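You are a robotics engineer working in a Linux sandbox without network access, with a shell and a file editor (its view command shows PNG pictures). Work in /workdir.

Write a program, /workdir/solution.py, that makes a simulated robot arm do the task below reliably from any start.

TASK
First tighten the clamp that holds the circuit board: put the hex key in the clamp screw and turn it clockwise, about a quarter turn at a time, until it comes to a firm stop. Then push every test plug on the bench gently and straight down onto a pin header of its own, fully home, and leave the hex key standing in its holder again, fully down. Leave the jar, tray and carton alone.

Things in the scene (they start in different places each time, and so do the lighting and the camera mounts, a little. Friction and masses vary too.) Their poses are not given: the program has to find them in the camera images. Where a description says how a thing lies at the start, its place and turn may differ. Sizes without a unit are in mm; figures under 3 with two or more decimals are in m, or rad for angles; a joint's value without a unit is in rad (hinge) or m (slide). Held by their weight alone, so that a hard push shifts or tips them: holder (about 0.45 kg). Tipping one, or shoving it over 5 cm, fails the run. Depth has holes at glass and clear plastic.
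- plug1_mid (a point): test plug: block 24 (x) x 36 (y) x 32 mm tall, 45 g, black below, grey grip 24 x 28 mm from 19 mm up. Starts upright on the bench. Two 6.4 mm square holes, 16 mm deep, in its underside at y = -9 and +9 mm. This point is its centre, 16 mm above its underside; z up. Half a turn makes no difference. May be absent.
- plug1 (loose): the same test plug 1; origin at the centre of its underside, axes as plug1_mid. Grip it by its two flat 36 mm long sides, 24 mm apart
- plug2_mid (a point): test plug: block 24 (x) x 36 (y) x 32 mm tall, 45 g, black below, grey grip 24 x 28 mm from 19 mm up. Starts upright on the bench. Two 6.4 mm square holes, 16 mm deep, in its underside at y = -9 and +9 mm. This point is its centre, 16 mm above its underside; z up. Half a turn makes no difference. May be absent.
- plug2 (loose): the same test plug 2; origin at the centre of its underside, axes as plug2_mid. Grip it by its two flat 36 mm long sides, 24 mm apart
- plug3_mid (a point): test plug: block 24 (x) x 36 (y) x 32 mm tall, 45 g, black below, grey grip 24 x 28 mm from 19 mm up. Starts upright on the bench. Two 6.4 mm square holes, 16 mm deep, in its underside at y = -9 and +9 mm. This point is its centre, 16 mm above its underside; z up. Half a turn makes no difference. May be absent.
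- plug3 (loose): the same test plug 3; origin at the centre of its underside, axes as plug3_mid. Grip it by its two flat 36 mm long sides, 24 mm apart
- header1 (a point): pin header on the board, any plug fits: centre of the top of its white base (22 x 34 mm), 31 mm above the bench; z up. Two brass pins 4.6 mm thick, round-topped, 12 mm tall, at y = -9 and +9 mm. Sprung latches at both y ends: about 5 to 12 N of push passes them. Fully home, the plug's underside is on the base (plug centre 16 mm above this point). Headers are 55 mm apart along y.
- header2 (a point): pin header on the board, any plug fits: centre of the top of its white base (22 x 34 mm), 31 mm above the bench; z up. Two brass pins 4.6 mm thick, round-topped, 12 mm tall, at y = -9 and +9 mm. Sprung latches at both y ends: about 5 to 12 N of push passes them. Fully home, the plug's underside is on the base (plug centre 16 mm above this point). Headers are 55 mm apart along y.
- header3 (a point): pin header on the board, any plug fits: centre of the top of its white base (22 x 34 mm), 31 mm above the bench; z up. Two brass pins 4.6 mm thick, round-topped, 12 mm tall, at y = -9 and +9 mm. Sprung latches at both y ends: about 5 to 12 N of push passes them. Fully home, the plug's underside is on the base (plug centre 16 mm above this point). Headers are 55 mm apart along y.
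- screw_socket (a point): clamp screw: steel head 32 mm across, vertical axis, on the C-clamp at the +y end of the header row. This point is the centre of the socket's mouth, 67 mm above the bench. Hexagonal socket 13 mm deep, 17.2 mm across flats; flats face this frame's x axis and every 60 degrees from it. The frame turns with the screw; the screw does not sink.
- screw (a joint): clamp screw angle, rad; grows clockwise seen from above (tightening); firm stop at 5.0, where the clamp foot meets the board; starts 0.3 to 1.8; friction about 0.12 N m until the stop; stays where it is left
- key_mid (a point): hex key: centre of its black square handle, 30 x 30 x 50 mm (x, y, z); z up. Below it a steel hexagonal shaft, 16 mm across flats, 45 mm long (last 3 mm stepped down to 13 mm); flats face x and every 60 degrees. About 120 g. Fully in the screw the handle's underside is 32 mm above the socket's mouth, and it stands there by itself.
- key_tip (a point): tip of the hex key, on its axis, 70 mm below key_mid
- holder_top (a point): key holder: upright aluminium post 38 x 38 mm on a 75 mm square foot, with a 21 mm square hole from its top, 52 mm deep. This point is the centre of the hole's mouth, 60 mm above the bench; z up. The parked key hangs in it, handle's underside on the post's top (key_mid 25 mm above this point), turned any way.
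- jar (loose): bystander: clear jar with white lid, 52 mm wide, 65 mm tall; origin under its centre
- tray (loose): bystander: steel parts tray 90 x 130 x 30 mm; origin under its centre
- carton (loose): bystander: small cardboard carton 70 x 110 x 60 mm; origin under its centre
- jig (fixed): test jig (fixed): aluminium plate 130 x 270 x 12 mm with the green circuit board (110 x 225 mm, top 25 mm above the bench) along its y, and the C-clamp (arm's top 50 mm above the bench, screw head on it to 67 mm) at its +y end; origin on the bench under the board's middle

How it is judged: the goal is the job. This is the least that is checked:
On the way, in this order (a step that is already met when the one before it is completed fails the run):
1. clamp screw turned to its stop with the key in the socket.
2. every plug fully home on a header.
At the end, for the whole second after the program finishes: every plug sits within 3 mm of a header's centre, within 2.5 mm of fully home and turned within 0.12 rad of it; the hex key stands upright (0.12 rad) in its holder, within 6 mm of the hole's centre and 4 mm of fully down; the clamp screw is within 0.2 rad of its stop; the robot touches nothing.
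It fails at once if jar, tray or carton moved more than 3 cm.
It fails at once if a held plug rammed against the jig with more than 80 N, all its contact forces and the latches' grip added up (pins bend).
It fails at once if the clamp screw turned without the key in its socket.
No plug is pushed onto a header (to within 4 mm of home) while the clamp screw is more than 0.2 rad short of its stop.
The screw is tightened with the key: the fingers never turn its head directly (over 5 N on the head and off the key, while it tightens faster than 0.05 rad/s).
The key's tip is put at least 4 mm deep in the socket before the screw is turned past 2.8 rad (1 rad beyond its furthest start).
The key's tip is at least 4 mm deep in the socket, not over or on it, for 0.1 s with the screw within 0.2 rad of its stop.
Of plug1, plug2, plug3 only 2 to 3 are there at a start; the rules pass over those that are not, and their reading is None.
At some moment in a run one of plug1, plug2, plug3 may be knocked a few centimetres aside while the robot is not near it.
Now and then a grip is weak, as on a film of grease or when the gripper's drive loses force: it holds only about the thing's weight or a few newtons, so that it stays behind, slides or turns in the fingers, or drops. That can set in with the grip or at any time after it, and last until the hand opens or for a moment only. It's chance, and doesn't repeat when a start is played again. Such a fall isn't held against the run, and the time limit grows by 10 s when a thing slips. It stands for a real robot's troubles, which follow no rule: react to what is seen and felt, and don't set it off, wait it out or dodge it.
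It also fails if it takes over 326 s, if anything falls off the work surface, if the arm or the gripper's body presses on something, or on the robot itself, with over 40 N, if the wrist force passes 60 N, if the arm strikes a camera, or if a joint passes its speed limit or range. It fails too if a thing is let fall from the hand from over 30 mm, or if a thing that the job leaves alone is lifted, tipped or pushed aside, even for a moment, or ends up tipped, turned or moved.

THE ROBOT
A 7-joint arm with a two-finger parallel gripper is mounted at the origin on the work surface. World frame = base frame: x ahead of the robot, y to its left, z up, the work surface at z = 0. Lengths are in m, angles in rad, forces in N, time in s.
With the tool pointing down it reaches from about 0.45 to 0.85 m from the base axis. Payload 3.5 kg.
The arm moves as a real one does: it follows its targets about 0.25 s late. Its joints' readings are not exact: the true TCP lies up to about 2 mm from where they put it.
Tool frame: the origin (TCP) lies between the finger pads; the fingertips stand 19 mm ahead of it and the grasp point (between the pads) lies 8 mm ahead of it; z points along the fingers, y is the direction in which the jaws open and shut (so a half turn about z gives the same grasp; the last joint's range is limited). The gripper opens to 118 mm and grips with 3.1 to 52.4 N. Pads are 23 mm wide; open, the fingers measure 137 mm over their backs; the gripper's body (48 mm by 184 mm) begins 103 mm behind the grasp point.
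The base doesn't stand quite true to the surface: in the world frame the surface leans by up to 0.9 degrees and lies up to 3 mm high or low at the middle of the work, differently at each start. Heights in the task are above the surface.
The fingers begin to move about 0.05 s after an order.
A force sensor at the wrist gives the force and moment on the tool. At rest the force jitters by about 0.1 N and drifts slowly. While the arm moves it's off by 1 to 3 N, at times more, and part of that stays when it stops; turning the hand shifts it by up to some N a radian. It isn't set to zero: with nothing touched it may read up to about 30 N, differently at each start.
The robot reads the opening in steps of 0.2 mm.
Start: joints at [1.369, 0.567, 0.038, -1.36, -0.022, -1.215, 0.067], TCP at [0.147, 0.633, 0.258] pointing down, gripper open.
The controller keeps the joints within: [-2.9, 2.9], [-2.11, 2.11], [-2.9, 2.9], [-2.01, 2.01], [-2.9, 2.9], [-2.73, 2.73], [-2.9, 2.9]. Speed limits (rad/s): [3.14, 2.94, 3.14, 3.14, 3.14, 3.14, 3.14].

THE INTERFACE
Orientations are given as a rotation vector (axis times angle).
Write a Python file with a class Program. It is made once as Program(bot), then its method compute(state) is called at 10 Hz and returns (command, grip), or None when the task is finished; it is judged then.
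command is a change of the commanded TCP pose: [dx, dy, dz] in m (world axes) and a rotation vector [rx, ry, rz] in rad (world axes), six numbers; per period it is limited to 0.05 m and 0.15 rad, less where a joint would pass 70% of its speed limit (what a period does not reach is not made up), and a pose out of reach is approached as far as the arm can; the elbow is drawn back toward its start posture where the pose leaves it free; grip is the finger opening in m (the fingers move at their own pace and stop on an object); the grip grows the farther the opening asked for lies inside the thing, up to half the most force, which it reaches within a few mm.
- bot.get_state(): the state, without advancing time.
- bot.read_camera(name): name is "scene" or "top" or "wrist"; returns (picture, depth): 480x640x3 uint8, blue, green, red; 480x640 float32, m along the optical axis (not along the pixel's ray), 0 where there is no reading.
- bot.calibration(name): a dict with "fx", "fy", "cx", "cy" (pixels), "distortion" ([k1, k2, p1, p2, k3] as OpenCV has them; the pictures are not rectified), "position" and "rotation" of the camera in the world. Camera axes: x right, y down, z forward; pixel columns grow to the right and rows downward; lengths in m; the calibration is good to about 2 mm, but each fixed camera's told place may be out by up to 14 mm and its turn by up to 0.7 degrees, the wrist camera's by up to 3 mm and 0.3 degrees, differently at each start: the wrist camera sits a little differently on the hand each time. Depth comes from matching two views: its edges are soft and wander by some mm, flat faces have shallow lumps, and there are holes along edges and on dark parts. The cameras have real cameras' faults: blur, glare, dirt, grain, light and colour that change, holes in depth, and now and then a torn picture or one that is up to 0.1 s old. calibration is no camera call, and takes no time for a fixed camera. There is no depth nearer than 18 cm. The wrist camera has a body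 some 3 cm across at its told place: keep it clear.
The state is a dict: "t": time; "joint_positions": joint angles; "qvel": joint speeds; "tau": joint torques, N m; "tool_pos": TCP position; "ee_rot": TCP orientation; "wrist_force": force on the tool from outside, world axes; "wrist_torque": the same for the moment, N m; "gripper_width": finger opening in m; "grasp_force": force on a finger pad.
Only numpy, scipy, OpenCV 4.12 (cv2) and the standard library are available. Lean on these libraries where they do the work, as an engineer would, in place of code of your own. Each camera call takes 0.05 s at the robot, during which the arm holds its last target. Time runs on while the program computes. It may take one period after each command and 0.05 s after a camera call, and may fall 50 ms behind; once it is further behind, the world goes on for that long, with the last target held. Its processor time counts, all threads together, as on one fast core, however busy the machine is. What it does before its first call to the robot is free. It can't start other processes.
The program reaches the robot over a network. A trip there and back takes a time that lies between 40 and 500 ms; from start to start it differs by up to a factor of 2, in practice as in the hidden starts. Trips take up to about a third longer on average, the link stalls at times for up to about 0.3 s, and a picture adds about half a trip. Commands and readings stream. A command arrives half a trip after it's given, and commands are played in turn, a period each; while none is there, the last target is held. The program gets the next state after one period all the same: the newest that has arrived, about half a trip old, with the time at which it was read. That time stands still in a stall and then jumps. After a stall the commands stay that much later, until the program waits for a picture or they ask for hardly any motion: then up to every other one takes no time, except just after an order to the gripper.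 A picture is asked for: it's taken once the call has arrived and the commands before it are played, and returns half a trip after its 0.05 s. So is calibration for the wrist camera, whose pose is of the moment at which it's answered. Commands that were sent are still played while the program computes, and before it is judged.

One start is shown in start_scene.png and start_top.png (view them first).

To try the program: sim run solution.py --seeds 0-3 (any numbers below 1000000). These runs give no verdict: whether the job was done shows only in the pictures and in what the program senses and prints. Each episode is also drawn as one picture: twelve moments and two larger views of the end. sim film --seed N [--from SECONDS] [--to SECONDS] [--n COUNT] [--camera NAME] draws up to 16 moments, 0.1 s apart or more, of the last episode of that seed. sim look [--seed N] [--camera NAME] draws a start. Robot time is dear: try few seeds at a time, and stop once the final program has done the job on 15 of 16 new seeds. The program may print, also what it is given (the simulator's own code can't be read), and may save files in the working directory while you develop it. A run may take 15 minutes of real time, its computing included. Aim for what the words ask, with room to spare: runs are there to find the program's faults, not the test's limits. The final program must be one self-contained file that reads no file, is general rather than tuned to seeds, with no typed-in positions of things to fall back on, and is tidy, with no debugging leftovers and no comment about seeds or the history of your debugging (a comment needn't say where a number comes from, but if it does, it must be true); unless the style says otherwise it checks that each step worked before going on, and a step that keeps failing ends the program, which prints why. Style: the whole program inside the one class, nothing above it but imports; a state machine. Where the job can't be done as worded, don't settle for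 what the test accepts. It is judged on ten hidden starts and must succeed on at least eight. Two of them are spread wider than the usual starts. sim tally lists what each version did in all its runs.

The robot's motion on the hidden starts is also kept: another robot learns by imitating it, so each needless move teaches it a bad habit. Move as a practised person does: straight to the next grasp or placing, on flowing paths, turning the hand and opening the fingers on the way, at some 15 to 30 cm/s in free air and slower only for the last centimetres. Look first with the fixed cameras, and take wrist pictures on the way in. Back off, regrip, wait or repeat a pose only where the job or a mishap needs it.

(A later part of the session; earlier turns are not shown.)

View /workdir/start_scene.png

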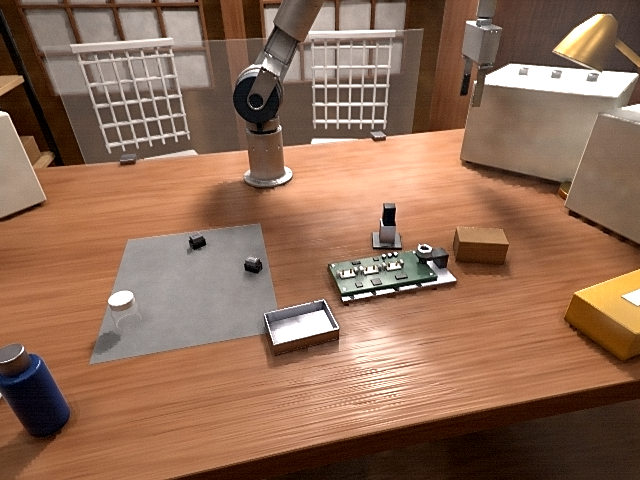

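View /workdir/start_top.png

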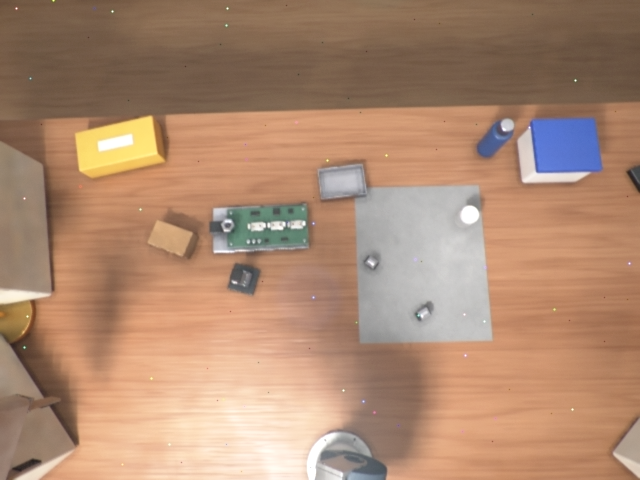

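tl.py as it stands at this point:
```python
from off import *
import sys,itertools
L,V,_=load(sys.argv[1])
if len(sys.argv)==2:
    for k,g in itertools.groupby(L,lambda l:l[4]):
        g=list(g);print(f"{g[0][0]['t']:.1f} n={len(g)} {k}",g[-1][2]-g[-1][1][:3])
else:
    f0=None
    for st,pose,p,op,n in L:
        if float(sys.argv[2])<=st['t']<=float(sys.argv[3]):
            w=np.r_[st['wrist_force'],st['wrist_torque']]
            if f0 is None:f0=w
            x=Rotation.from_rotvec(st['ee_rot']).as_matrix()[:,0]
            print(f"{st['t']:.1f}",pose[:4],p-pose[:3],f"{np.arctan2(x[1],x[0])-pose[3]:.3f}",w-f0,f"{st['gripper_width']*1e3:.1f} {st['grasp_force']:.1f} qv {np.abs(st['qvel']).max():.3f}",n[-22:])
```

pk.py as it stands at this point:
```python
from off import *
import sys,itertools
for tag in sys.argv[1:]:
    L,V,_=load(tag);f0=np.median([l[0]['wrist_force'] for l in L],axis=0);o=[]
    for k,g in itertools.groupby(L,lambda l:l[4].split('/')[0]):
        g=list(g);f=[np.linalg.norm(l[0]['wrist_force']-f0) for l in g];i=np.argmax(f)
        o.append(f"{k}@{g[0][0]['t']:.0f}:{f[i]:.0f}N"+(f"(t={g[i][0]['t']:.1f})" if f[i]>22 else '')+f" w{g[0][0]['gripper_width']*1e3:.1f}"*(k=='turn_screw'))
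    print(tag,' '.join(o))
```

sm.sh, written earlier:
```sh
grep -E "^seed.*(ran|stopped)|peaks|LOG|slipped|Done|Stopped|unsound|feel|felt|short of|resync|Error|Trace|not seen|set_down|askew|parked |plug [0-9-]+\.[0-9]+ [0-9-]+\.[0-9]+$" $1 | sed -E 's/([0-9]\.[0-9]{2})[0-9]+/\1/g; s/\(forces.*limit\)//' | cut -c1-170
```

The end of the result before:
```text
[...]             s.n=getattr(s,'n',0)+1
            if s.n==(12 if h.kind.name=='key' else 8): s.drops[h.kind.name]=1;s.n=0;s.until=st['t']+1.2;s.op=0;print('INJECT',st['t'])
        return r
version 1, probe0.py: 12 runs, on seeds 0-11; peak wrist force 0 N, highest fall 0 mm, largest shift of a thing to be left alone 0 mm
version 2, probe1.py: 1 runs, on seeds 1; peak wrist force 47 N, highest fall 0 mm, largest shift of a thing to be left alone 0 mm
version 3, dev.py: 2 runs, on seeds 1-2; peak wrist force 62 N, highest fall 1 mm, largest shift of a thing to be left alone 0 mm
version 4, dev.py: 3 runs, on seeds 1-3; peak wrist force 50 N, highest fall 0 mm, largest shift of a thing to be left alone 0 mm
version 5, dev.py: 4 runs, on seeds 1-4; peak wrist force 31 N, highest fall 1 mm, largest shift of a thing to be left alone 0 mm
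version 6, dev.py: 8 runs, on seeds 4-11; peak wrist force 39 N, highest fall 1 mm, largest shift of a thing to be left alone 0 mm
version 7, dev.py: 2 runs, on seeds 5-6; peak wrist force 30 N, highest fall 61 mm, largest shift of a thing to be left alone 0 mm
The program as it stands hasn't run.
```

```bash
cd /workdir && sed -n '1052,1095p' solution.py; python3 mkdev.py g; sim run dev.py --seeds 100-103 > g.txt; sh sm.sh g.txt
```

```text
            _, score, _, (i, j) = cv2.minMaxLoc(cv2.matchTemplate(evidence, template, cv2.TM_CCORR))
            if score > best.score:
                best = SimpleNamespace(score=score, xy=np.array([xs[i + half], ys[j + half]]), yaw=yaw)
        best.floor = view.plane @ np.r_[best.xy, 1]
        return best

    def find_jig(self, top):
        """The board's middle, with the yaw pointing at the clamp."""
        board, level = self.box(225, 110), self.BOARD_TOP + 2
        jig = self.find_shape(top, level, board, (580, 0), (250, 450), np.radians(np.arange(0, 180, 6)), cell=6, tolerance=9)
        jig = self.find_shape(top, level, board, jig.xy, 12, jig.yaw + np.radians(np.arange(-5, 6)), cell=2, tolerance=9)
        ends = [np.nan_to_num(self.height_map(top, 55, jig.xy + side * self.SCREW_ALONG * self.unit(jig.yaw), 8, 2)[2]).mean() for side in (1, -1)]
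        jig.yaw = self.nearest(jig.yaw + np.pi * np.argmax(ends), 2 * np.pi, self.QUARTER)
        return jig

    def find_screw(self, view, guess):
        head, socket = self.hexagon(32), self.hexagon(17.2)
        screw = self.find_shape(view, self.SOCKET_TOP, head, guess, 32, np.radians(np.arange(0, 60, 3)), hollow=socket)
        print('screw', screw.score, screw.xy - guess)
        if screw.score < 0.55:
            return None
        return self.refine_shape(view, screw, self.head_edges(), turn=0.08)

    def head_edges(self):
        return self.sides(self.hexagon(32), self.SOCKET_TOP, ((0.08, 0.29), (0.29, 0.5), (0.5, 0.71), (0.71, 0.92)))

    def find_head(self, view, yaws):
        """Finds the screw's head by the part of it that shows beside the key."""
        head = self.find_shape(view, self.SOCKET_TOP, self.hexagon(32), self.screw.xy, 1.3, yaws)
        rough = head.yaw
        head.xy = self.screw.xy
        head = self.refine_shape(view, head, self.head_edges(), reach=1.5, turn=0.2 if len(yaws) > 1 else 0.03)
        print('head', head.score, rough - self.stop_yaw(), head.yaw - self.stop_yaw(), head.xy - self.screw.xy)
        return head

    def find_header(self, view, guess, index):
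        """Finds a header, and by it the jig's exact direction."""
        base = self.box(34, 22)
        header = self.find_shape(view, self.HEADER_TOP, base, guess, 18, self.jig.yaw + np.radians(np.arange(-4, 5, 2)), tolerance=2.2)
        print('header', header.score, header.xy - guess)
        if header.score < 0.45:
            return None
        long_sides = self.sides(base, self.HEADER_TOP, ((0.05, 0.35), (0.35, 0.65), (0.65, 0.95))).reshape(4, 3, 2, 3)[::2]
        ends = self.sides(base, self.HEADER_TOP, ((0.04, 0.15), (0.85, 0.96))).reshape(4, 2, 2, 3)[1::2]
seed 100: ran (84.48 s, 1.0 s of it while the program computed)
  peaks : {'wrist_N': 25.83, 'joint_speed': 0.34}
    LOG /workdir/d/g_1.pkl
    feel 0 8.09 [-0.   -0.09  0.4 ]
    felt 2.74 1.33 3.88 0.13 [-0.    0.02  0.03  0.14  0.14  0.13  0.15  0.14  0.13  0.12  0.14  0.13  0.13  0.23]
    parked 8.99 0.03
    plug 19.17 -0.45
    plug 21.11 0.52
    plug 18.32 0.42
    Done: clamp tight, key parked, all plugs home.
seed 101: ran (76.58 s, 1.28 s of it while the program computed)
  peaks : {'wrist_N': 23.5, 'joint_speed': 0.34}
    LOG /workdir/d/g_2.pkl
    feel 0 7.81 [-0.01 -0.05  0.69]
    felt 2.74 1.14 3.65 0.12 [ 0.01  0.   -0.    0.14  0.13  0.13  0.12  0.12  0.12  0.12  0.12  0.13  0.15  0.23]
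    parked 8.25 0.04
    plug 2.70 -4.63
    plug 19.13 -0.05
    plug 18.49 0.25
    Done: clamp tight, key parked, all plugs home.
seed 102: ran (82.23 s, 0.92 s of it while the program computed)
  peaks : {'wrist_N': 36.35, 'joint_speed': 0.36}
    LOG /workdir/d/g_0.pkl
    feel 0 7.89 [0.01 0.02 0.6 ]
    The key slipped at 22.6 s.
    felt 3.65 0.65 3.41 0.13 [-0.    0.01  0.02  0.02  0.07  0.12  0.12  0.13  0.13  0.12  0.13  0.13  0.13  0.13  0.2   0.26]
    parked 8.20 0.13
    plug 22.04 -0.19
    plug 23.86 -0.44
    Done: clamp tight, key parked, all plugs home.
seed 103: ran (88.06 s, 1.17 s of it while the program computed)
  peaks : {'wrist_N': 30.02, 'joint_speed': 0.34}
    LOG /workdir/d/g_3.pkl
    feel 0 7.84 [-0.11 -0.03  0.8 ]
    felt 4.11 0.44 3.22 0.12 [-0.01 -0.   -0.   -0.02 -0.01  0.05  0.11  0.12  0.12  0.12  0.17  0.25]
    parked 4.98 0.34
    plug 19.07 -0.60
    plug 19.36 -0.11
    Done: clamp tight, key parked, all plugs home.
```

```bash
cd /workdir && cat g.txt | cut -c1-220 | sed -n 1,400p | grep -v -E "drift|refine|mount" | head -330; ls pics | tail
```

```text
seed 100: ran (84.48 s, 1.0 s of it while the program computed)
  peaks (forces smoothed over 0.04 s; joint_speed as a share of its limit): {'wrist_N': 25.83, 'joint_speed': 0.34}
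  printed:
    LOG /workdir/d/g_1.pkl
    == 0.8 fetch_key
    loose key 3178 0.9801762114537445 0.1564690085473448 0.0 15.068619881084675 [ 2.63 18.97]
    foot 0.5201784372329712 [0.8 0. ] [ 2.63 18.97]
    grasp key [400.13 258.97 104.31   1.8   -0.     0.  ] True True 54 0.0 15.068619881084675
    == 5.8 seat_key
    held 745 [-0.26 -0.   84.32] [ 0.26  0.03  0.01 -3.98  0.5 ]
    screw 0.7409334182739258 [ 0.6 -4.8]
    shaft [(array([-0.38,  0.08]), 0.8, 1.77), (array([-0.11, -0.03]), 1.0, 2.19)]
    feel 0 8.096833757631842 [-0.   -0.09  0.4 ]
    == 13.3 turn_screw
    stroke 29.835 0.0 1.525820538029432 3.889546833583855 0.14 [ 0.   -0.    0.03  0.05  0.19  0.19  0.22  0.23  0.24  0.24  0.23]
    == 15.4 regrip_key
    == 18.6 turn_screw
    stroke 29.835 1.3707963267948966 1.5277055976467468 3.889546833583855 0.14 [-0.   -0.01  0.02  0.13  0.13  0.14  0.14  0.13  0.14  0.15  0.14]
    == 20.7 regrip_key
    == 24.4 turn_screw
    felt 2.741592653589793 1.330188066299675 3.889546833583855 0.1385683658822781 [-0.    0.02  0.03  0.14  0.14  0.13  0.15  0.14  0.13  0.12  0.14  0.13  0.13  0.23]
    head 0.2778029143810272 0.17453292519943275 -0.0068649950010613026 [-0.24  1.03]
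    == 28.1 park_key
    held 651 [-0.1   0.   84.05] [-0.39  0.01  0.04 -3.95 -0.79]
    holder 0.6945604085922241 [-3.6  0. ]
    parked 8.997535067481543 0.03906147084744305
    == 37.2 fetch_plug
    loose plug 2410 0.9522821576763485 0.179031239274 0.0 -0.04019798266253982 [-1.36  2.53]
    grasp plug [ 464.38 -118.51   34.58   -0.85    0.      0.  ] True True 40 0.0 -0.04019798266253982
    == 42.8 seat_plug
    held 257 [-1.14 -0.   30.69] [-0.37  0.03  0.01 -1.39 -2.1 ]
    header 0.7498549818992615 [0. 0.]
    == 47.9 push_plug
    plug 19.179018142061913 -0.4545887299375977
    == 52.6 fetch_plug
    loose plug 2572 0.972027972027972 0.1725676139522393 0.0 -0.1290214736165307 [1.67 2.18]
    grasp plug [ 532.78 -172.24   35.02    1.91    0.      0.  ] True True 40 0.0 -0.1290214736165307
    == 57.6 seat_plug
    held 266 [-1.73  0.   29.27] [ 0.55 -0.01 -0.   -1.43  0.12]
    header 0.7567353844642639 [ 0.  -0.6]
    == 61.3 push_plug
    plug 21.113639385905643 0.5289470395107045
    == 65.8 fetch_plug
    loose plug 2405 0.9542619542619543 0.16897044666696776 0.0 0.0459814424013576 [-1.74  1.91]
    grasp plug [ 521.25 -344.29   34.4    -0.78    0.      0.  ] True True 40 0.0 0.0459814424013576
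    == 71.1 seat_plug
    held 276 [ 1.22  0.   27.25] [ 0.01 -0.   -0.01 -0.65 -1.16]
    header 0.7612760663032532 [0. 0.]
    == 75.6 push_plug
    plug 18.32763714019795 0.4255055846843092
    == 81.0 inspect
    loose plug 2056 0.9466019417475728 0.19514010772402482 0.0 31.231094500297594 [0.04 0.38]
    inspect 2 (31.231094500297594, array([0.04, 0.38]), 0.0)
    loose plug 1626 0.9606879606879607 0.20021330171923446 0.0 30.941706465823728 [-1.62  0.36]
    inspect 1 (30.941706465823728, array([-1.62,  0.36]), 0.0)
    loose plug 1579 0.9670886075949368 0.17736731051949736 0.0 30.926341872456184 [-2.06  1.48]
    inspect 0 (30.926341872456184, array([-2.06,  1.48]), 0.0)
    key at the end 0.6273395419120789
    Done: clamp tight, key parked, all plugs home.
seed 101: ran (76.58 s, 1.28 s of it while the program computed)
  peaks (forces smoothed over 0.04 s; joint_speed as a share of its limit): {'wrist_N': 23.5, 'joint_speed': 0.34}
  printed:
    LOG /workdir/d/g_2.pkl
    == 1.0 fetch_key
    loose key 2836 0.9809725158562368 0.15667378163330223 0.0 15.324649078567495 [-0.69  3.83]
    foot 0.47914454340934753 [ 0.  -0.8] [-0.69  3.83]
    grasp key [441.81 288.83  89.19   1.55  -0.     0.  ] True True 54 0.0 15.324649078567495
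    == 6.0 seat_key
    held 693 [ 0.25  0.   83.88] [ 0.42 -0.01 -0.03 -5.58 -0.53]
    screw 0.7494975924491882 [-1.8 -5.4]
    shaft [(array([-0.77,  0.15]), 0.8, 1.74), (array([-0.47,  0.07]), 1.0, 2.07)]
    feel 0 7.814287905945619 [-0.01 -0.05  0.69]
    == 14.0 turn_screw
    stroke 30.03 0.0 1.5478717480696718 3.654886021909158 0.14 [0.   0.02 0.01 0.01 0.13 0.1  0.16 0.23 0.33 0.47 0.56 0.62]
    == 16.2 regrip_key
    == 19.4 turn_screw
    stroke 30.224999999999998 1.3707963267948966 1.547157224181772 3.654886021909158 0.14 [-0.   -0.02  0.01  0.08  0.13  0.13  0.12  0.12  0.13  0.14  0.13  0.12]
    == 21.6 regrip_key
    == 24.9 turn_screw
    felt 2.741592653589793 1.1492074426367722 3.654886021909158 0.12832411091123352 [ 0.01  0.   -0.    0.14  0.13  0.13  0.12  0.12  0.12  0.12  0.12  0.13  0.15  0.23]
    head 0.2658117115497589 0.20943951023931984 0.02530111303131921 [-0.73  0.49]
    == 28.7 park_key
    held 691 [-0.05  0.   84.03] [ 0.64 -0.03 -0.02 -5.06 -0.91]
    holder 0.6688955426216125 [-0.6  1.8]
    parked 8.258878346200275 0.0482888521342133
    == 38.7 fetch_plug
    loose plug 2237 0.9642857142857143 0.1774128158578299 0.0 0.08634444225528881 [0.36 2.19]
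    grasp plug [462.31 -48.4   19.35   1.18   0.     0.  ] True True 40 0.0 0.08634444225528881
    == 43.2 seat_plug
    held 258 [-0.06  0.   30.33] [ 0.74  0.07 -0.   -2.69 -1.92]
    header 0.7373027205467224 [5.4 0.6]
    == 46.5 push_plug
    plug 2.7020316707282253 -4.632368747743936
    == 52.1 fetch_plug
    loose plug 2384 0.9454926624737946 0.2137088550463694 0.0 35.87912643327262 [0.81 3.55]
    grasp plug [654.19 -24.89  56.11   1.6    0.     0.  ] True True 40 0.0 35.87912643327262
    == 56.0 push_plug
    plug 19.13387966492684 -0.055553805435955894
    == 58.5 fetch_plug
    loose plug 2313 0.9697624190064795 0.18418715566773605 0.0 -0.11535612235530479 [0.7 0.8]
    grasp plug [ 464.08 -172.53   19.45    1.95    0.      0.  ] True True 40 0.0 -0.11535612235530479
    == 63.2 seat_plug
    held 271 [-0.07  0.   30.24] [-0.56  0.01  0.   -2.21 -1.6 ]
    header 0.7578632831573486 [-0.6  0. ]
    == 67.4 push_plug
    plug 18.499191212581586 0.25759026837503285
    == 72.8 inspect
    loose plug 1634 0.9437652811735942 0.2092087890750308 0.0 30.802479366995637 [-3.04 -4.17]
    inspect 1 (30.802479366995637, array([-3.04, -4.17]), 0.0)
    loose plug 1561 0.948849104859335 0.2150714869380251 0.0 30.935860589422283 [0.27 1.07]
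    inspect 0 (30.935860589422283, array([0.27, 1.07]), 0.0)
    key at the end 0.4754613935947418
    Done: clamp tight, key parked, all plugs home.
seed 102: ran (82.23 s, 0.92 s of it while the program computed)
  peaks (forces smoothed over 0.04 s; joint_speed as a share of its limit): {'wrist_N': 36.35, 'joint_speed': 0.36}
  printed:
    LOG /workdir/d/g_0.pkl
    == 1.1 fetch_key
    loose key 2923 0.9754098360655737 0.1487238818417989 0.0 14.847187905786752 [-11.89  -8.1 ]
    foot 0.4809142053127289 [0.8 0.8] [-11.89  -8.1 ]
    grasp key [380.61 366.9   98.38   1.55  -0.     0.  ] True True 54 0.0 14.847187905786752
    == 5.8 seat_key
    held 686 [-0.06 -0.   83.94] [ 0.28 -0.02  0.   -3.9   0.54]
    screw 0.7570905685424805 [ 1.8 -4.2]
    shaft [(array([-0.53,  0.14]), 0.8, 1.29), (array([-0.26,  0.05]), 1.0, 1.58)]
    feel 0 7.898013893980448 [0.01 0.02 0.6 ]
    == 14.6 turn_screw
    stroke 29.835 0.0 1.5272587101599255 3.412829849531485 0.14 [0.   0.   0.01 0.02 0.04 0.16 0.16 0.16 0.17 0.17 0.18 0.17]
    == 16.9 regrip_key
    == 20.5 turn_screw
    The key slipped at 22.6 s.
    == 22.6 after_slip
    == 22.9 fetch_key
    loose key 2782 0.978448275862069 0.15001980938726683 0.0 53.673151718682604 [-2.52  0.28]
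    grasp key [496.94 234.35 135.04   1.32  -0.     0.  ] True True 54 0.0 53.673151718682604
    == 27.9 turn_screw
    stroke 30.224999999999998 2.2823930398579986 1.5251413027126646 3.412829849531485 0.14 [0.   0.01 0.02 0.03 0.14 0.14 0.14 0.15 0.14 0.14 0.12 0.13 0.14 0.14 0.14 0.14 0.14 0.14 0.15]
    == 31.5 regrip_key
    == 35.1 turn_screw
    felt 3.653189366652895 0.6540816047661422 3.412829849531485 0.13913625465320312 [-0.    0.01  0.02  0.02  0.07  0.12  0.12  0.13  0.13  0.12  0.13  0.13  0.13  0.13  0.2   0.26]
    head 0.2679072618484497 0.0 -0.007667540337605416 [-0.52  0.81]
    == 39.5 park_key
    held 608 [-0.06  0.   84.09] [ 0.71 -0.03 -0.01 -6.34 -1.8 ]
    holder 0.6568164229393005 [-1.2  0. ]
    parked 8.207387277862447 0.1364750919543205
    == 49.6 fetch_plug
    loose plug 2338 0.9636752136752137 0.19661273153507583 0.0 -0.2560533243651135 [-2.98  4.01]
    grasp plug [ 577.26 -176.38   27.59    0.68    0.      0.  ] True True 40 0.0 -0.2560533243651135
    == 55.0 seat_plug
    held 290 [-1.55  0.   30.36] [ 0.14 -0.04 -0.03 -3.8   1.5 ]
    header 0.7456883192062378 [-3.  0.]
    == 58.6 push_plug
    plug 22.04494838858343 -0.1915912904941095
    == 63.8 fetch_plug
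    loose plug 2237 0.9553571428571429 0.19867649071869073 0.0 -0.19254152204336838 [-4.78 -1.66]
    grasp plug [ 617.66 -320.74   26.58    1.06    0.      0.  ] True True 40 0.0 -0.19254152204336838
    == 68.6 seat_plug
    held 255 [ 0.02 -0.   30.27] [-0.36 -0.01 -0.01 -2.91 -0.44]
    header 0.7687870860099792 [0.6 0.6]
    == 72.9 push_plug
    plug 23.86441043454812 -0.4441905908139674
    == 78.4 inspect
    loose plug 1618 0.9604938271604938 0.18841741249591476 0.0 31.01543140773608 [ 1.73 -0.08]
    inspect 1 (31.01543140773608, array([ 1.73, -0.08]), 0.0)
    loose plug 1558 0.9487179487179487 0.20044780798623135 0.0 30.99024460349322 [-1.65  0.41]
    inspect 0 (30.99024460349322, array([-1.65,  0.41]), 0.0)
    key at the end 0.6416339874267578
    Done: clamp tight, key parked, all plugs home.
seed 103: ran (88.06 s, 1.17 s of it while the program computed)
  peaks (forces smoothed over 0.04 s; joint_speed as a share of its limit): {'wrist_N': 30.02, 'joint_speed': 0.34}
  printed:
    LOG /workdir/d/g_3.pkl
    == 0.8 fetch_key
    loose key 2959 0.9696356275303644 0.14418563452468736 0.0 15.029878027532103 [  0.66 -22.34]
    foot 0.4863993227481842 [0.  0.8] [  0.66 -22.34]
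    grasp key [445.66 302.66  94.12   0.23  -0.     0.  ] True True 54 0.0 15.029878027532103
    == 5.8 seat_key
    held 648 [-0.06  0.   84.47] [ 0.5   0.01 -0.01 -2.86 -1.06]
    screw 0.7700676321983337 [-1.8 -5.4]
    shaft [(array([-0.06,  0.13]), 0.6, 2.01), (array([-0.32,  0.09]), 0.3333333333333333, 1.65)]
    feel 0 7.8465818842069055 [-0.11 -0.03  0.8 ]
    == 16.3 turn_screw
    stroke 29.835 0.0 1.5475392413427185 3.2248575485640747 0.14 [ 0.   -0.    0.01  0.04  0.16  0.18  0.18  0.2   0.17  0.17  0.18  0.14]
    == 18.5 regrip_key
    == 21.9 turn_screw
    stroke 30.224999999999998 1.3707963267948966 1.5221594508217269 3.2248575485640747 0.14 [-0.02 -0.02 -0.01  0.01  0.14  0.12  0.13  0.12  0.14  0.13  0.12  0.13]
    == 24.1 regrip_key
    == 27.6 turn_screw
    stroke 30.810000000000002 2.741592653589793 1.5269365615738129 3.2248575485640747 0.13344929018947335 [-0.   -0.01  0.01 -0.01  0.13  0.12  0.13  0.13  0.13  0.12  0.13  0.12  0.12  0.12  0.13  0.13  0.14  0.13  0.14
    == 33.2 regrip_key
    == 36.6 turn_screw
    felt 4.11238898038469 0.44801109364619196 3.2248575485640747 0.12902302811576571 [-0.01 -0.   -0.   -0.02 -0.01  0.05  0.11  0.12  0.12  0.12  0.17  0.25]
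    head 0.28917187452316284 -0.06981317007977328 0.027460135803411667 [-0.05 -0.24]
    == 40.2 park_key
    held 793 [-0.28 -0.   85.59] [-0.21 -0.02 -0.03 -3.56  1.88]
    holder 0.6969583630561829 [-1.8 -2.4]
    parked 4.983798945644319 0.34235223895322875
    == 53.1 fetch_plug
    loose plug 2329 0.9420600858369099 0.22068934707066215 0.0 -0.15642192606506278 [-2.17  1.75]
    grasp plug [ 545.33 -153.33   23.69    0.53    0.      0.  ] True True 40 0.0 -0.15642192606506278
    == 58.3 seat_plug
    held 247 [-0.01 -0.   31.18] [ 0.81  0.02  0.   -0.97 -0.25]
    header 0.7407819032669067 [1.2 0. ]
    == 61.8 push_plug
    plug 19.07982149810028 -0.6034892824369251
    == 69.2 fetch_plug
    loose plug 2322 0.9612903225806452 0.1872073528016128 0.0 -0.1985362584860253 [-4.5   0.82]
    grasp plug [ 482.95 -271.68   23.81    1.42    0.      0.  ] True True 40 0.0 -0.1985362584860253
    == 73.5 seat_plug
    held 286 [ 0.4  -0.   30.93] [-0.6   0.02 -0.03 -1.89  2.88]
    header 0.7369117736816406 [0.6 1.2]
    == 76.8 push_plug
    plug 19.369239014871223 -0.11170197958547945
    == 84.7 inspect
    loose plug 1648 0.9393203883495146 0.2078870730157176 0.0 30.781758025107095 [-0.63 -0.83]
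    inspect 1 (30.781758025107095, array([-0.63, -0.83]), 0.0)
    loose plug 1560 0.9615384615384616 0.19484113302891284 0.0 30.71360215288456 [ 0.12 -1.15]
    inspect 0 (30.71360215288456, array([ 0.12, -1.15]), 0.0)
    key at the end 0.6213416457176208
    Done: clamp tight, key parked, all plugs home.
seed 100 drawn, picture: /workdir/pics/film_36_100.png
seed 101 drawn, picture: /workdir/pics/film_36_101.png
seed 102 drawn, picture: /workdir/pics/film_36_102.png
seed 103 drawn, picture: /workdir/pics/film_36_103.png
4 run
film_30_6.png
film_30_7.png
film_30_8.png
film_30_9.png
film_32_5.png
film_32_6.png
film_36_100.png
film_36_101.png
film_36_102.png
film_36_103.png
```

View /workdir/pics/film_36_100.png

```bash
cd /workdir && python3 tl.py g_1; python3 tl.py g_3; python3 pk.py g_0 g_1 g_2 g_3
```

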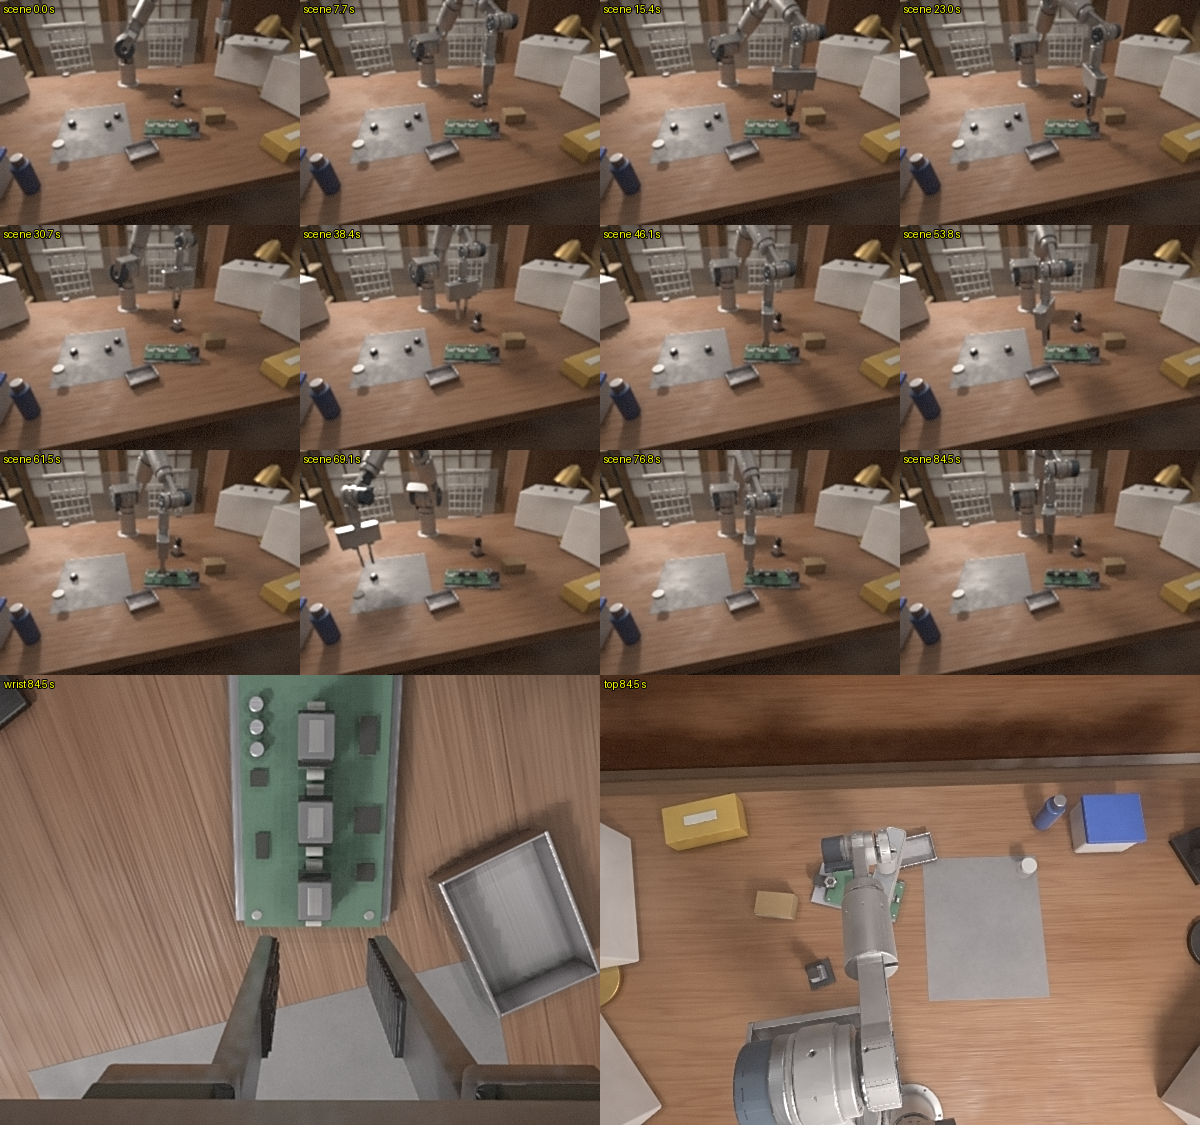

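```text
0.8 n=21 fetch_key/look_for/travel/glide [-5.28 66.39 15.21]
3.0 n=4 fetch_key/look_for/look/resync/settle [0.29 5.63 1.55]
3.6 n=13 fetch_key/pick/glide [ 2.45 -2.7  23.42]
5.0 n=3 fetch_key/pick/settle [ 0.6  -0.4   3.35]
5.4 n=4 fetch_key/pick/close [ 0.17  0.29 -1.72]
5.8 n=18 seat_key/carry/travel/glide [-90.28  41.11   2.62]
7.6 n=5 seat_key/look/resync/settle [-4.73  1.01  3.19]
8.1 n=2 seat_key/look/hold [-0.24  0.32  0.4 ]
8.5 n=7 seat_key/glide [ -7.65 -12.54  10.68]
9.2 n=5 seat_key/line_up [-1.56 -0.94  0.87]
9.7 n=36 seat_key/press [-0.01 -0.07  0.71]
13.3 n=21 turn_screw [-0.57  0.65 -2.8 ]
15.4 n=1 regrip_key/hold [-0.54  0.65 -2.8 ]
15.5 n=17 regrip_key/glide [-0.91 -0.89 -0.17]
17.2 n=5 regrip_key/settle [-0.59 -0.74 -0.78]
17.7 n=2 regrip_key/hold [-0.18 -1.92 -0.84]
17.9 n=3 regrip_key/line_up [-1.79 -1.27 -0.37]
18.2 n=4 regrip_key/close [ 0.28  0.11 -0.11]
18.6 n=21 turn_screw [-0.42  0.47 -0.52]
20.7 n=1 regrip_key/hold [-0.44  0.51 -0.48]
20.8 n=17 regrip_key/glide [1.29 0.29 0.85]
22.5 n=13 regrip_key/settle [-0.58 -0.2   1.82]
23.8 n=2 regrip_key/hold [-0.39 -0.2   0.41]
24.0 n=4 regrip_key/close [ 0.09  0.03 -2.06]
24.4 n=27 turn_screw [-0.14  0.39 -0.02]
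27.1 n=3 turn_screw/look/resync/settle [-0.12  0.42 -0.07]
27.6 n=4 turn_screw/glide [ 0.4   0.96 -0.32]
28.1 n=17 park_key/carry/travel/glide [84.95  6.63  3.3 ]
29.8 n=5 park_key/look/resync/settle [4.59 0.68 1.22]
30.6 n=7 park_key/glide [-16.64  -5.73  14.23]
31.4 n=3 park_key/line_up [-2.16 -1.32  2.68]
31.7 n=24 park_key/press [0.02 0.24 0.71]
34.1 n=9 park_key/glide [-0.17  0.47 11.58]
35.0 n=17 park_key/press [ 0.02 -0.03  2.  ]
36.7 n=1 park_key/release [ 0.01 -0.07 -1.  ]
36.8 n=2 park_key/release/hold [-0.03 -0.08 -1.43]
37.2 n=20 fetch_plug/look_for/travel/glide [ 24.88 119.58  21.51]
39.2 n=7 fetch_plug/look_for/look/resync/settle [3.22 2.85 3.67]
40.1 n=20 fetch_plug/pick/glide [-5.87 -4.81 33.49]
42.1 n=3 fetch_plug/pick/settle [-0.52 -0.48  5.65]
42.4 n=4 fetch_plug/pick/close [ 1.24 -0.33 -1.27]
42.8 n=22 seat_plug/carry/travel/glide [-25.74 -54.98  -0.27]
45.0 n=6 seat_plug/look/resync/settle [-0.47 -3.84  1.57]
45.6 n=4 seat_plug/look/hold [0.02 0.13 0.03]
46.6 n=8 seat_plug/glide [ -3.06 -11.06   8.02]
47.4 n=5 seat_plug/line_up [-1.16 -0.82  0.48]
47.9 n=45 push_plug/press [-0.24  0.1   2.35]
52.4 n=1 push_plug/release [-0.24  0.11 -1.  ]
52.5 n=2 push_plug/release/hold [-0.1   0.05 -1.6 ]
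52.6 n=18 fetch_plug/look_for/travel/glide [49.68 69.89  1.36]
54.5 n=5 fetch_plug/look_for/look/resync/settle [2.7  3.19 0.22]
55.3 n=17 fetch_plug/pick/glide [ 0.95 -1.74 23.99]
57.0 n=3 fetch_plug/pick/settle [ 0.   -1.55  3.48]
57.3 n=3 fetch_plug/pick/close [-2.21  0.46 -1.67]
57.6 n=13 seat_plug/carry/travel/glide [-16.56 -83.06  -8.09]
58.9 n=4 seat_plug/look/resync/settle [ 0.05 -7.25  1.66]
59.3 n=4 seat_plug/look/hold [0.38 1.54 0.03]
60.1 n=8 seat_plug/glide [ -3.5  -12.7    8.02]
61.0 n=4 seat_plug/line_up [-1.47 -0.78  0.74]
61.3 n=42 push_plug/press [-0.08 -0.03  2.35]
65.5 n=1 push_plug/release [-0.05 -0.   -1.  ]
65.7 n=2 push_plug/release/hold [ 0.31  0.19 -1.57]
65.8 n=22 fetch_plug/look_for/travel/glide [52.99 76.06  2.54]
68.0 n=4 fetch_plug/look_for/look/resync/settle [6.88 6.9  1.2 ]
68.7 n=18 fetch_plug/pick/glide [-2.29 -2.94 23.04]
70.5 n=3 fetch_plug/pick/settle [0.88 0.69 3.57]
70.8 n=3 fetch_plug/pick/close [-0.83  0.4  -3.49]
71.1 n=21 seat_plug/carry/travel/glide [  1.67 -63.26  -6.18]
73.2 n=4 seat_plug/look/resync/settle [ 1.53 -7.49  0.27]
73.6 n=4 seat_plug/look/hold [-0.29 -0.13  0.26]
74.4 n=8 seat_plug/glide [ -3.56 -11.24   8.46]
75.2 n=4 seat_plug/line_up [-0.72 -0.76  0.74]
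75.6 n=51 push_plug/press [ 0.01 -0.06  2.35]
80.7 n=1 push_plug/release [ 0.03 -0.07 -1.  ]
80.8 n=2 push_plug/release/hold [ 0.02 -0.06 -1.04]
81.0 n=7 inspect/travel/glide [  -1.28   -0.99 -127.64]
81.7 n=8 inspect/look/resync/settle [-0.05 -0.08 -0.02]
0.8 n=19 fetch_key/look_for/travel/glide [-29.66  74.13  17.49]
2.8 n=5 fetch_key/look_for/look/resync/settle [-0.86  4.01  1.71]
3.5 n=13 fetch_key/pick/glide [ 0.16  0.18 30.9 ]
5.0 n=4 fetch_key/pick/settle [0.25 0.14 3.87]
5.4 n=4 fetch_key/pick/close [-0.15  0.57 -1.41]
5.8 n=20 seat_key/carry/travel/glide [-38.71  79.26   3.74]
7.8 n=5 seat_key/look/resync/settle [-1.2   2.71  4.48]
8.3 n=2 seat_key/look/hold [-0.01  0.07  1.  ]
8.8 n=8 seat_key/glide [ -6.38 -11.53   9.71]
9.6 n=7 seat_key/line_up [-0.02 -1.64  1.29]
10.3 n=60 seat_key/press [-0.18 -0.05  0.86]
16.3 n=22 turn_screw [-0.14  0.44 -1.62]
18.5 n=1 regrip_key/hold [ 0.06  0.58 -1.61]
18.6 n=17 regrip_key/glide [-1.49 -0.41  1.14]
20.3 n=6 regrip_key/settle [-1.09 -0.5   0.18]
20.9 n=2 regrip_key/hold [-0.74 -1.43  0.23]
21.1 n=3 regrip_key/line_up [-1.93 -0.86  1.  ]
21.4 n=5 regrip_key/close [ 0.01  0.06 -1.09]
21.9 n=22 turn_screw [0.43 0.49 0.88]
24.1 n=1 regrip_key/hold [0.42 0.59 0.85]
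24.2 n=17 regrip_key/glide [0.18 0.   1.4 ]
25.9 n=6 regrip_key/settle [ 0.42 -0.05  1.01]
26.5 n=2 regrip_key/hold [ 0.42 -1.3   1.02]
26.7 n=4 regrip_key/line_up [-1.46 -0.4   1.89]
27.1 n=5 regrip_key/close [-0.01  0.   -1.3 ]
27.6 n=56 turn_screw [0.1  0.02 0.81]
33.2 n=1 regrip_key/hold [0.1  0.   0.81]
33.3 n=17 regrip_key/glide [-1.16 -0.75  0.41]
35.0 n=6 regrip_key/settle [-0.52 -0.62  0.04]
35.6 n=2 regrip_key/hold [-0.6  -1.8  -0.14]
35.8 n=3 regrip_key/line_up [-2.55 -0.8  -0.11]
36.1 n=5 regrip_key/close [0.09 0.02 0.04]
36.6 n=23 turn_screw [-0.05  0.04  0.75]
38.9 n=4 turn_screw/look/resync/settle [-0.06  0.08  0.75]
39.7 n=4 turn_screw/glide [-0.07  0.09  0.74]
40.2 n=17 park_key/carry/travel/glide [ 73.4  -36.87   3.9 ]
41.9 n=5 park_key/look/resync/settle [ 5.07 -1.01  2.04]
42.6 n=7 park_key/glide [-17.14  -9.08  16.3 ]
43.4 n=6 park_key/line_up [-1.33 -1.3   1.9 ]
44.0 n=45 park_key/press [-0.13 -0.07  1.18]
48.5 n=9 park_key/glide [-0.11 -0.   17.55]
49.4 n=31 park_key/press [-0.04  0.01  2.  ]
52.5 n=1 park_key/release [ 0.07  0.02 -1.  ]
52.6 n=2 park_key/release/hold [ 0.21  0.03 -1.12]
53.1 n=23 fetch_plug/look_for/travel/glide [14.7  97.94 13.2 ]
55.5 n=5 fetch_plug/look_for/look/resync/settle [-0.44  3.96  4.75]
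56.2 n=10 fetch_plug/pick/glide [-1.15 -4.98 30.05]
57.4 n=5 fetch_plug/pick/settle [ 0.6  -1.55  2.58]
57.9 n=4 fetch_plug/pick/close [-0.25 -0.64 -0.89]
58.3 n=14 seat_plug/carry/travel/glide [-42.59 -27.27  -8.28]
59.7 n=5 seat_plug/look/resync/settle [-3.5  -2.07  1.84]
60.2 n=2 seat_plug/look/hold [-0.03  0.04  0.83]
60.7 n=8 seat_plug/glide [  4.09 -12.39  11.03]
61.5 n=3 seat_plug/line_up [ 0.42 -1.11  2.65]
61.8 n=71 push_plug/press [0.06 0.05 2.95]
68.9 n=1 push_plug/release [ 0.07 -0.03 -1.  ]
69.0 n=2 push_plug/release/hold [ 0.11  0.01 -0.98]
69.2 n=17 fetch_plug/look_for/travel/glide [68.93 57.65 -1.66]
70.9 n=5 fetch_plug/look_for/look/resync/settle [4.24 2.89 0.7 ]
71.7 n=11 fetch_plug/pick/glide [ 0.67 -2.53 35.13]
72.8 n=4 fetch_plug/pick/settle [-0.07 -0.33  4.04]
73.2 n=3 fetch_plug/pick/close [ 0.08 -0.43 -0.18]
73.5 n=13 seat_plug/carry/travel/glide [-76.1  -71.66 -11.6 ]
74.8 n=5 seat_plug/look/resync/settle [-4.19 -5.12  1.62]
75.3 n=2 seat_plug/look/hold [0.21 0.36 0.87]
75.8 n=8 seat_plug/glide [  2.87 -13.46   7.21]
76.5 n=3 seat_plug/line_up [ 0.42 -1.24  2.85]
76.8 n=76 push_plug/press [-0.16 -0.27  3.1 ]
84.5 n=1 push_plug/release [-0.16 -0.28 -1.  ]
84.5 n=2 push_plug/release/hold [-0.14 -0.26 -1.01]
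84.7 n=7 inspect/travel/glide [ -1.85   0.87 -92.75]
85.4 n=6 inspect/look/resync/settle [-0.07 -0.02  0.69]
g_0 fetch_key@1:3N seat_key@6:3N turn_screw@15:13N w29.8 regrip_key@17:13N turn_screw@20:5N w30.6 after_slip@23:1N fetch_key@23:2N turn_screw@28:7N w30.2 regrip_key@31:7N turn_screw@35:7N w30.0 park_key@39:18N fetch_plug@50:3N seat_plug@55:21N push_plug@59:30N(t=63.6) fetch_plug@64:4N seat_plug@69:8N push_plug@73:33N(t=78.3) inspect@78:38N(t=78.4)
g_1 fetch_key@1:3N seat_key@6:3N turn_screw@13:11N w29.8 regrip_key@15:19N turn_screw@19:7N w29.8 regrip_key@21:9N turn_screw@24:19N w30.0 park_key@28:14N fetch_plug@37:4N seat_plug@43:5N push_plug@48:21N fetch_plug@53:3N seat_plug@58:4N push_plug@61:22N(t=65.7) fetch_plug@66:3N seat_plug@71:3N push_plug@76:24N(t=80.9) inspect@81:26N(t=81.0)
g_2 fetch_key@1:3N seat_key@6:3N turn_screw@14:11N w30.0 regrip_key@16:22N turn_screw@19:5N w30.2 regrip_key@22:12N turn_screw@25:15N w31.0 park_key@29:15N fetch_plug@39:3N seat_plug@43:3N push_plug@46:7N fetch_plug@52:2N push_plug@56:23N(t=58.4) fetch_plug@58:3N seat_plug@63:3N push_plug@67:23N(t=72.7) inspect@73:3N
g_3 fetch_key@1:3N seat_key@6:27N(t=5.9) turn_screw@16:9N w29.8 regrip_key@18:11N turn_screw@22:4N w30.2 regrip_key@24:9N turn_screw@28:4N w30.8 regrip_key@33:4N turn_screw@37:4N w31.4 park_key@40:16N fetch_plug@53:3N seat_plug@58:14N push_plug@62:23N(t=69.1) fetch_plug@69:4N seat_plug@74:9N push_plug@77:20N inspect@85:3N
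```

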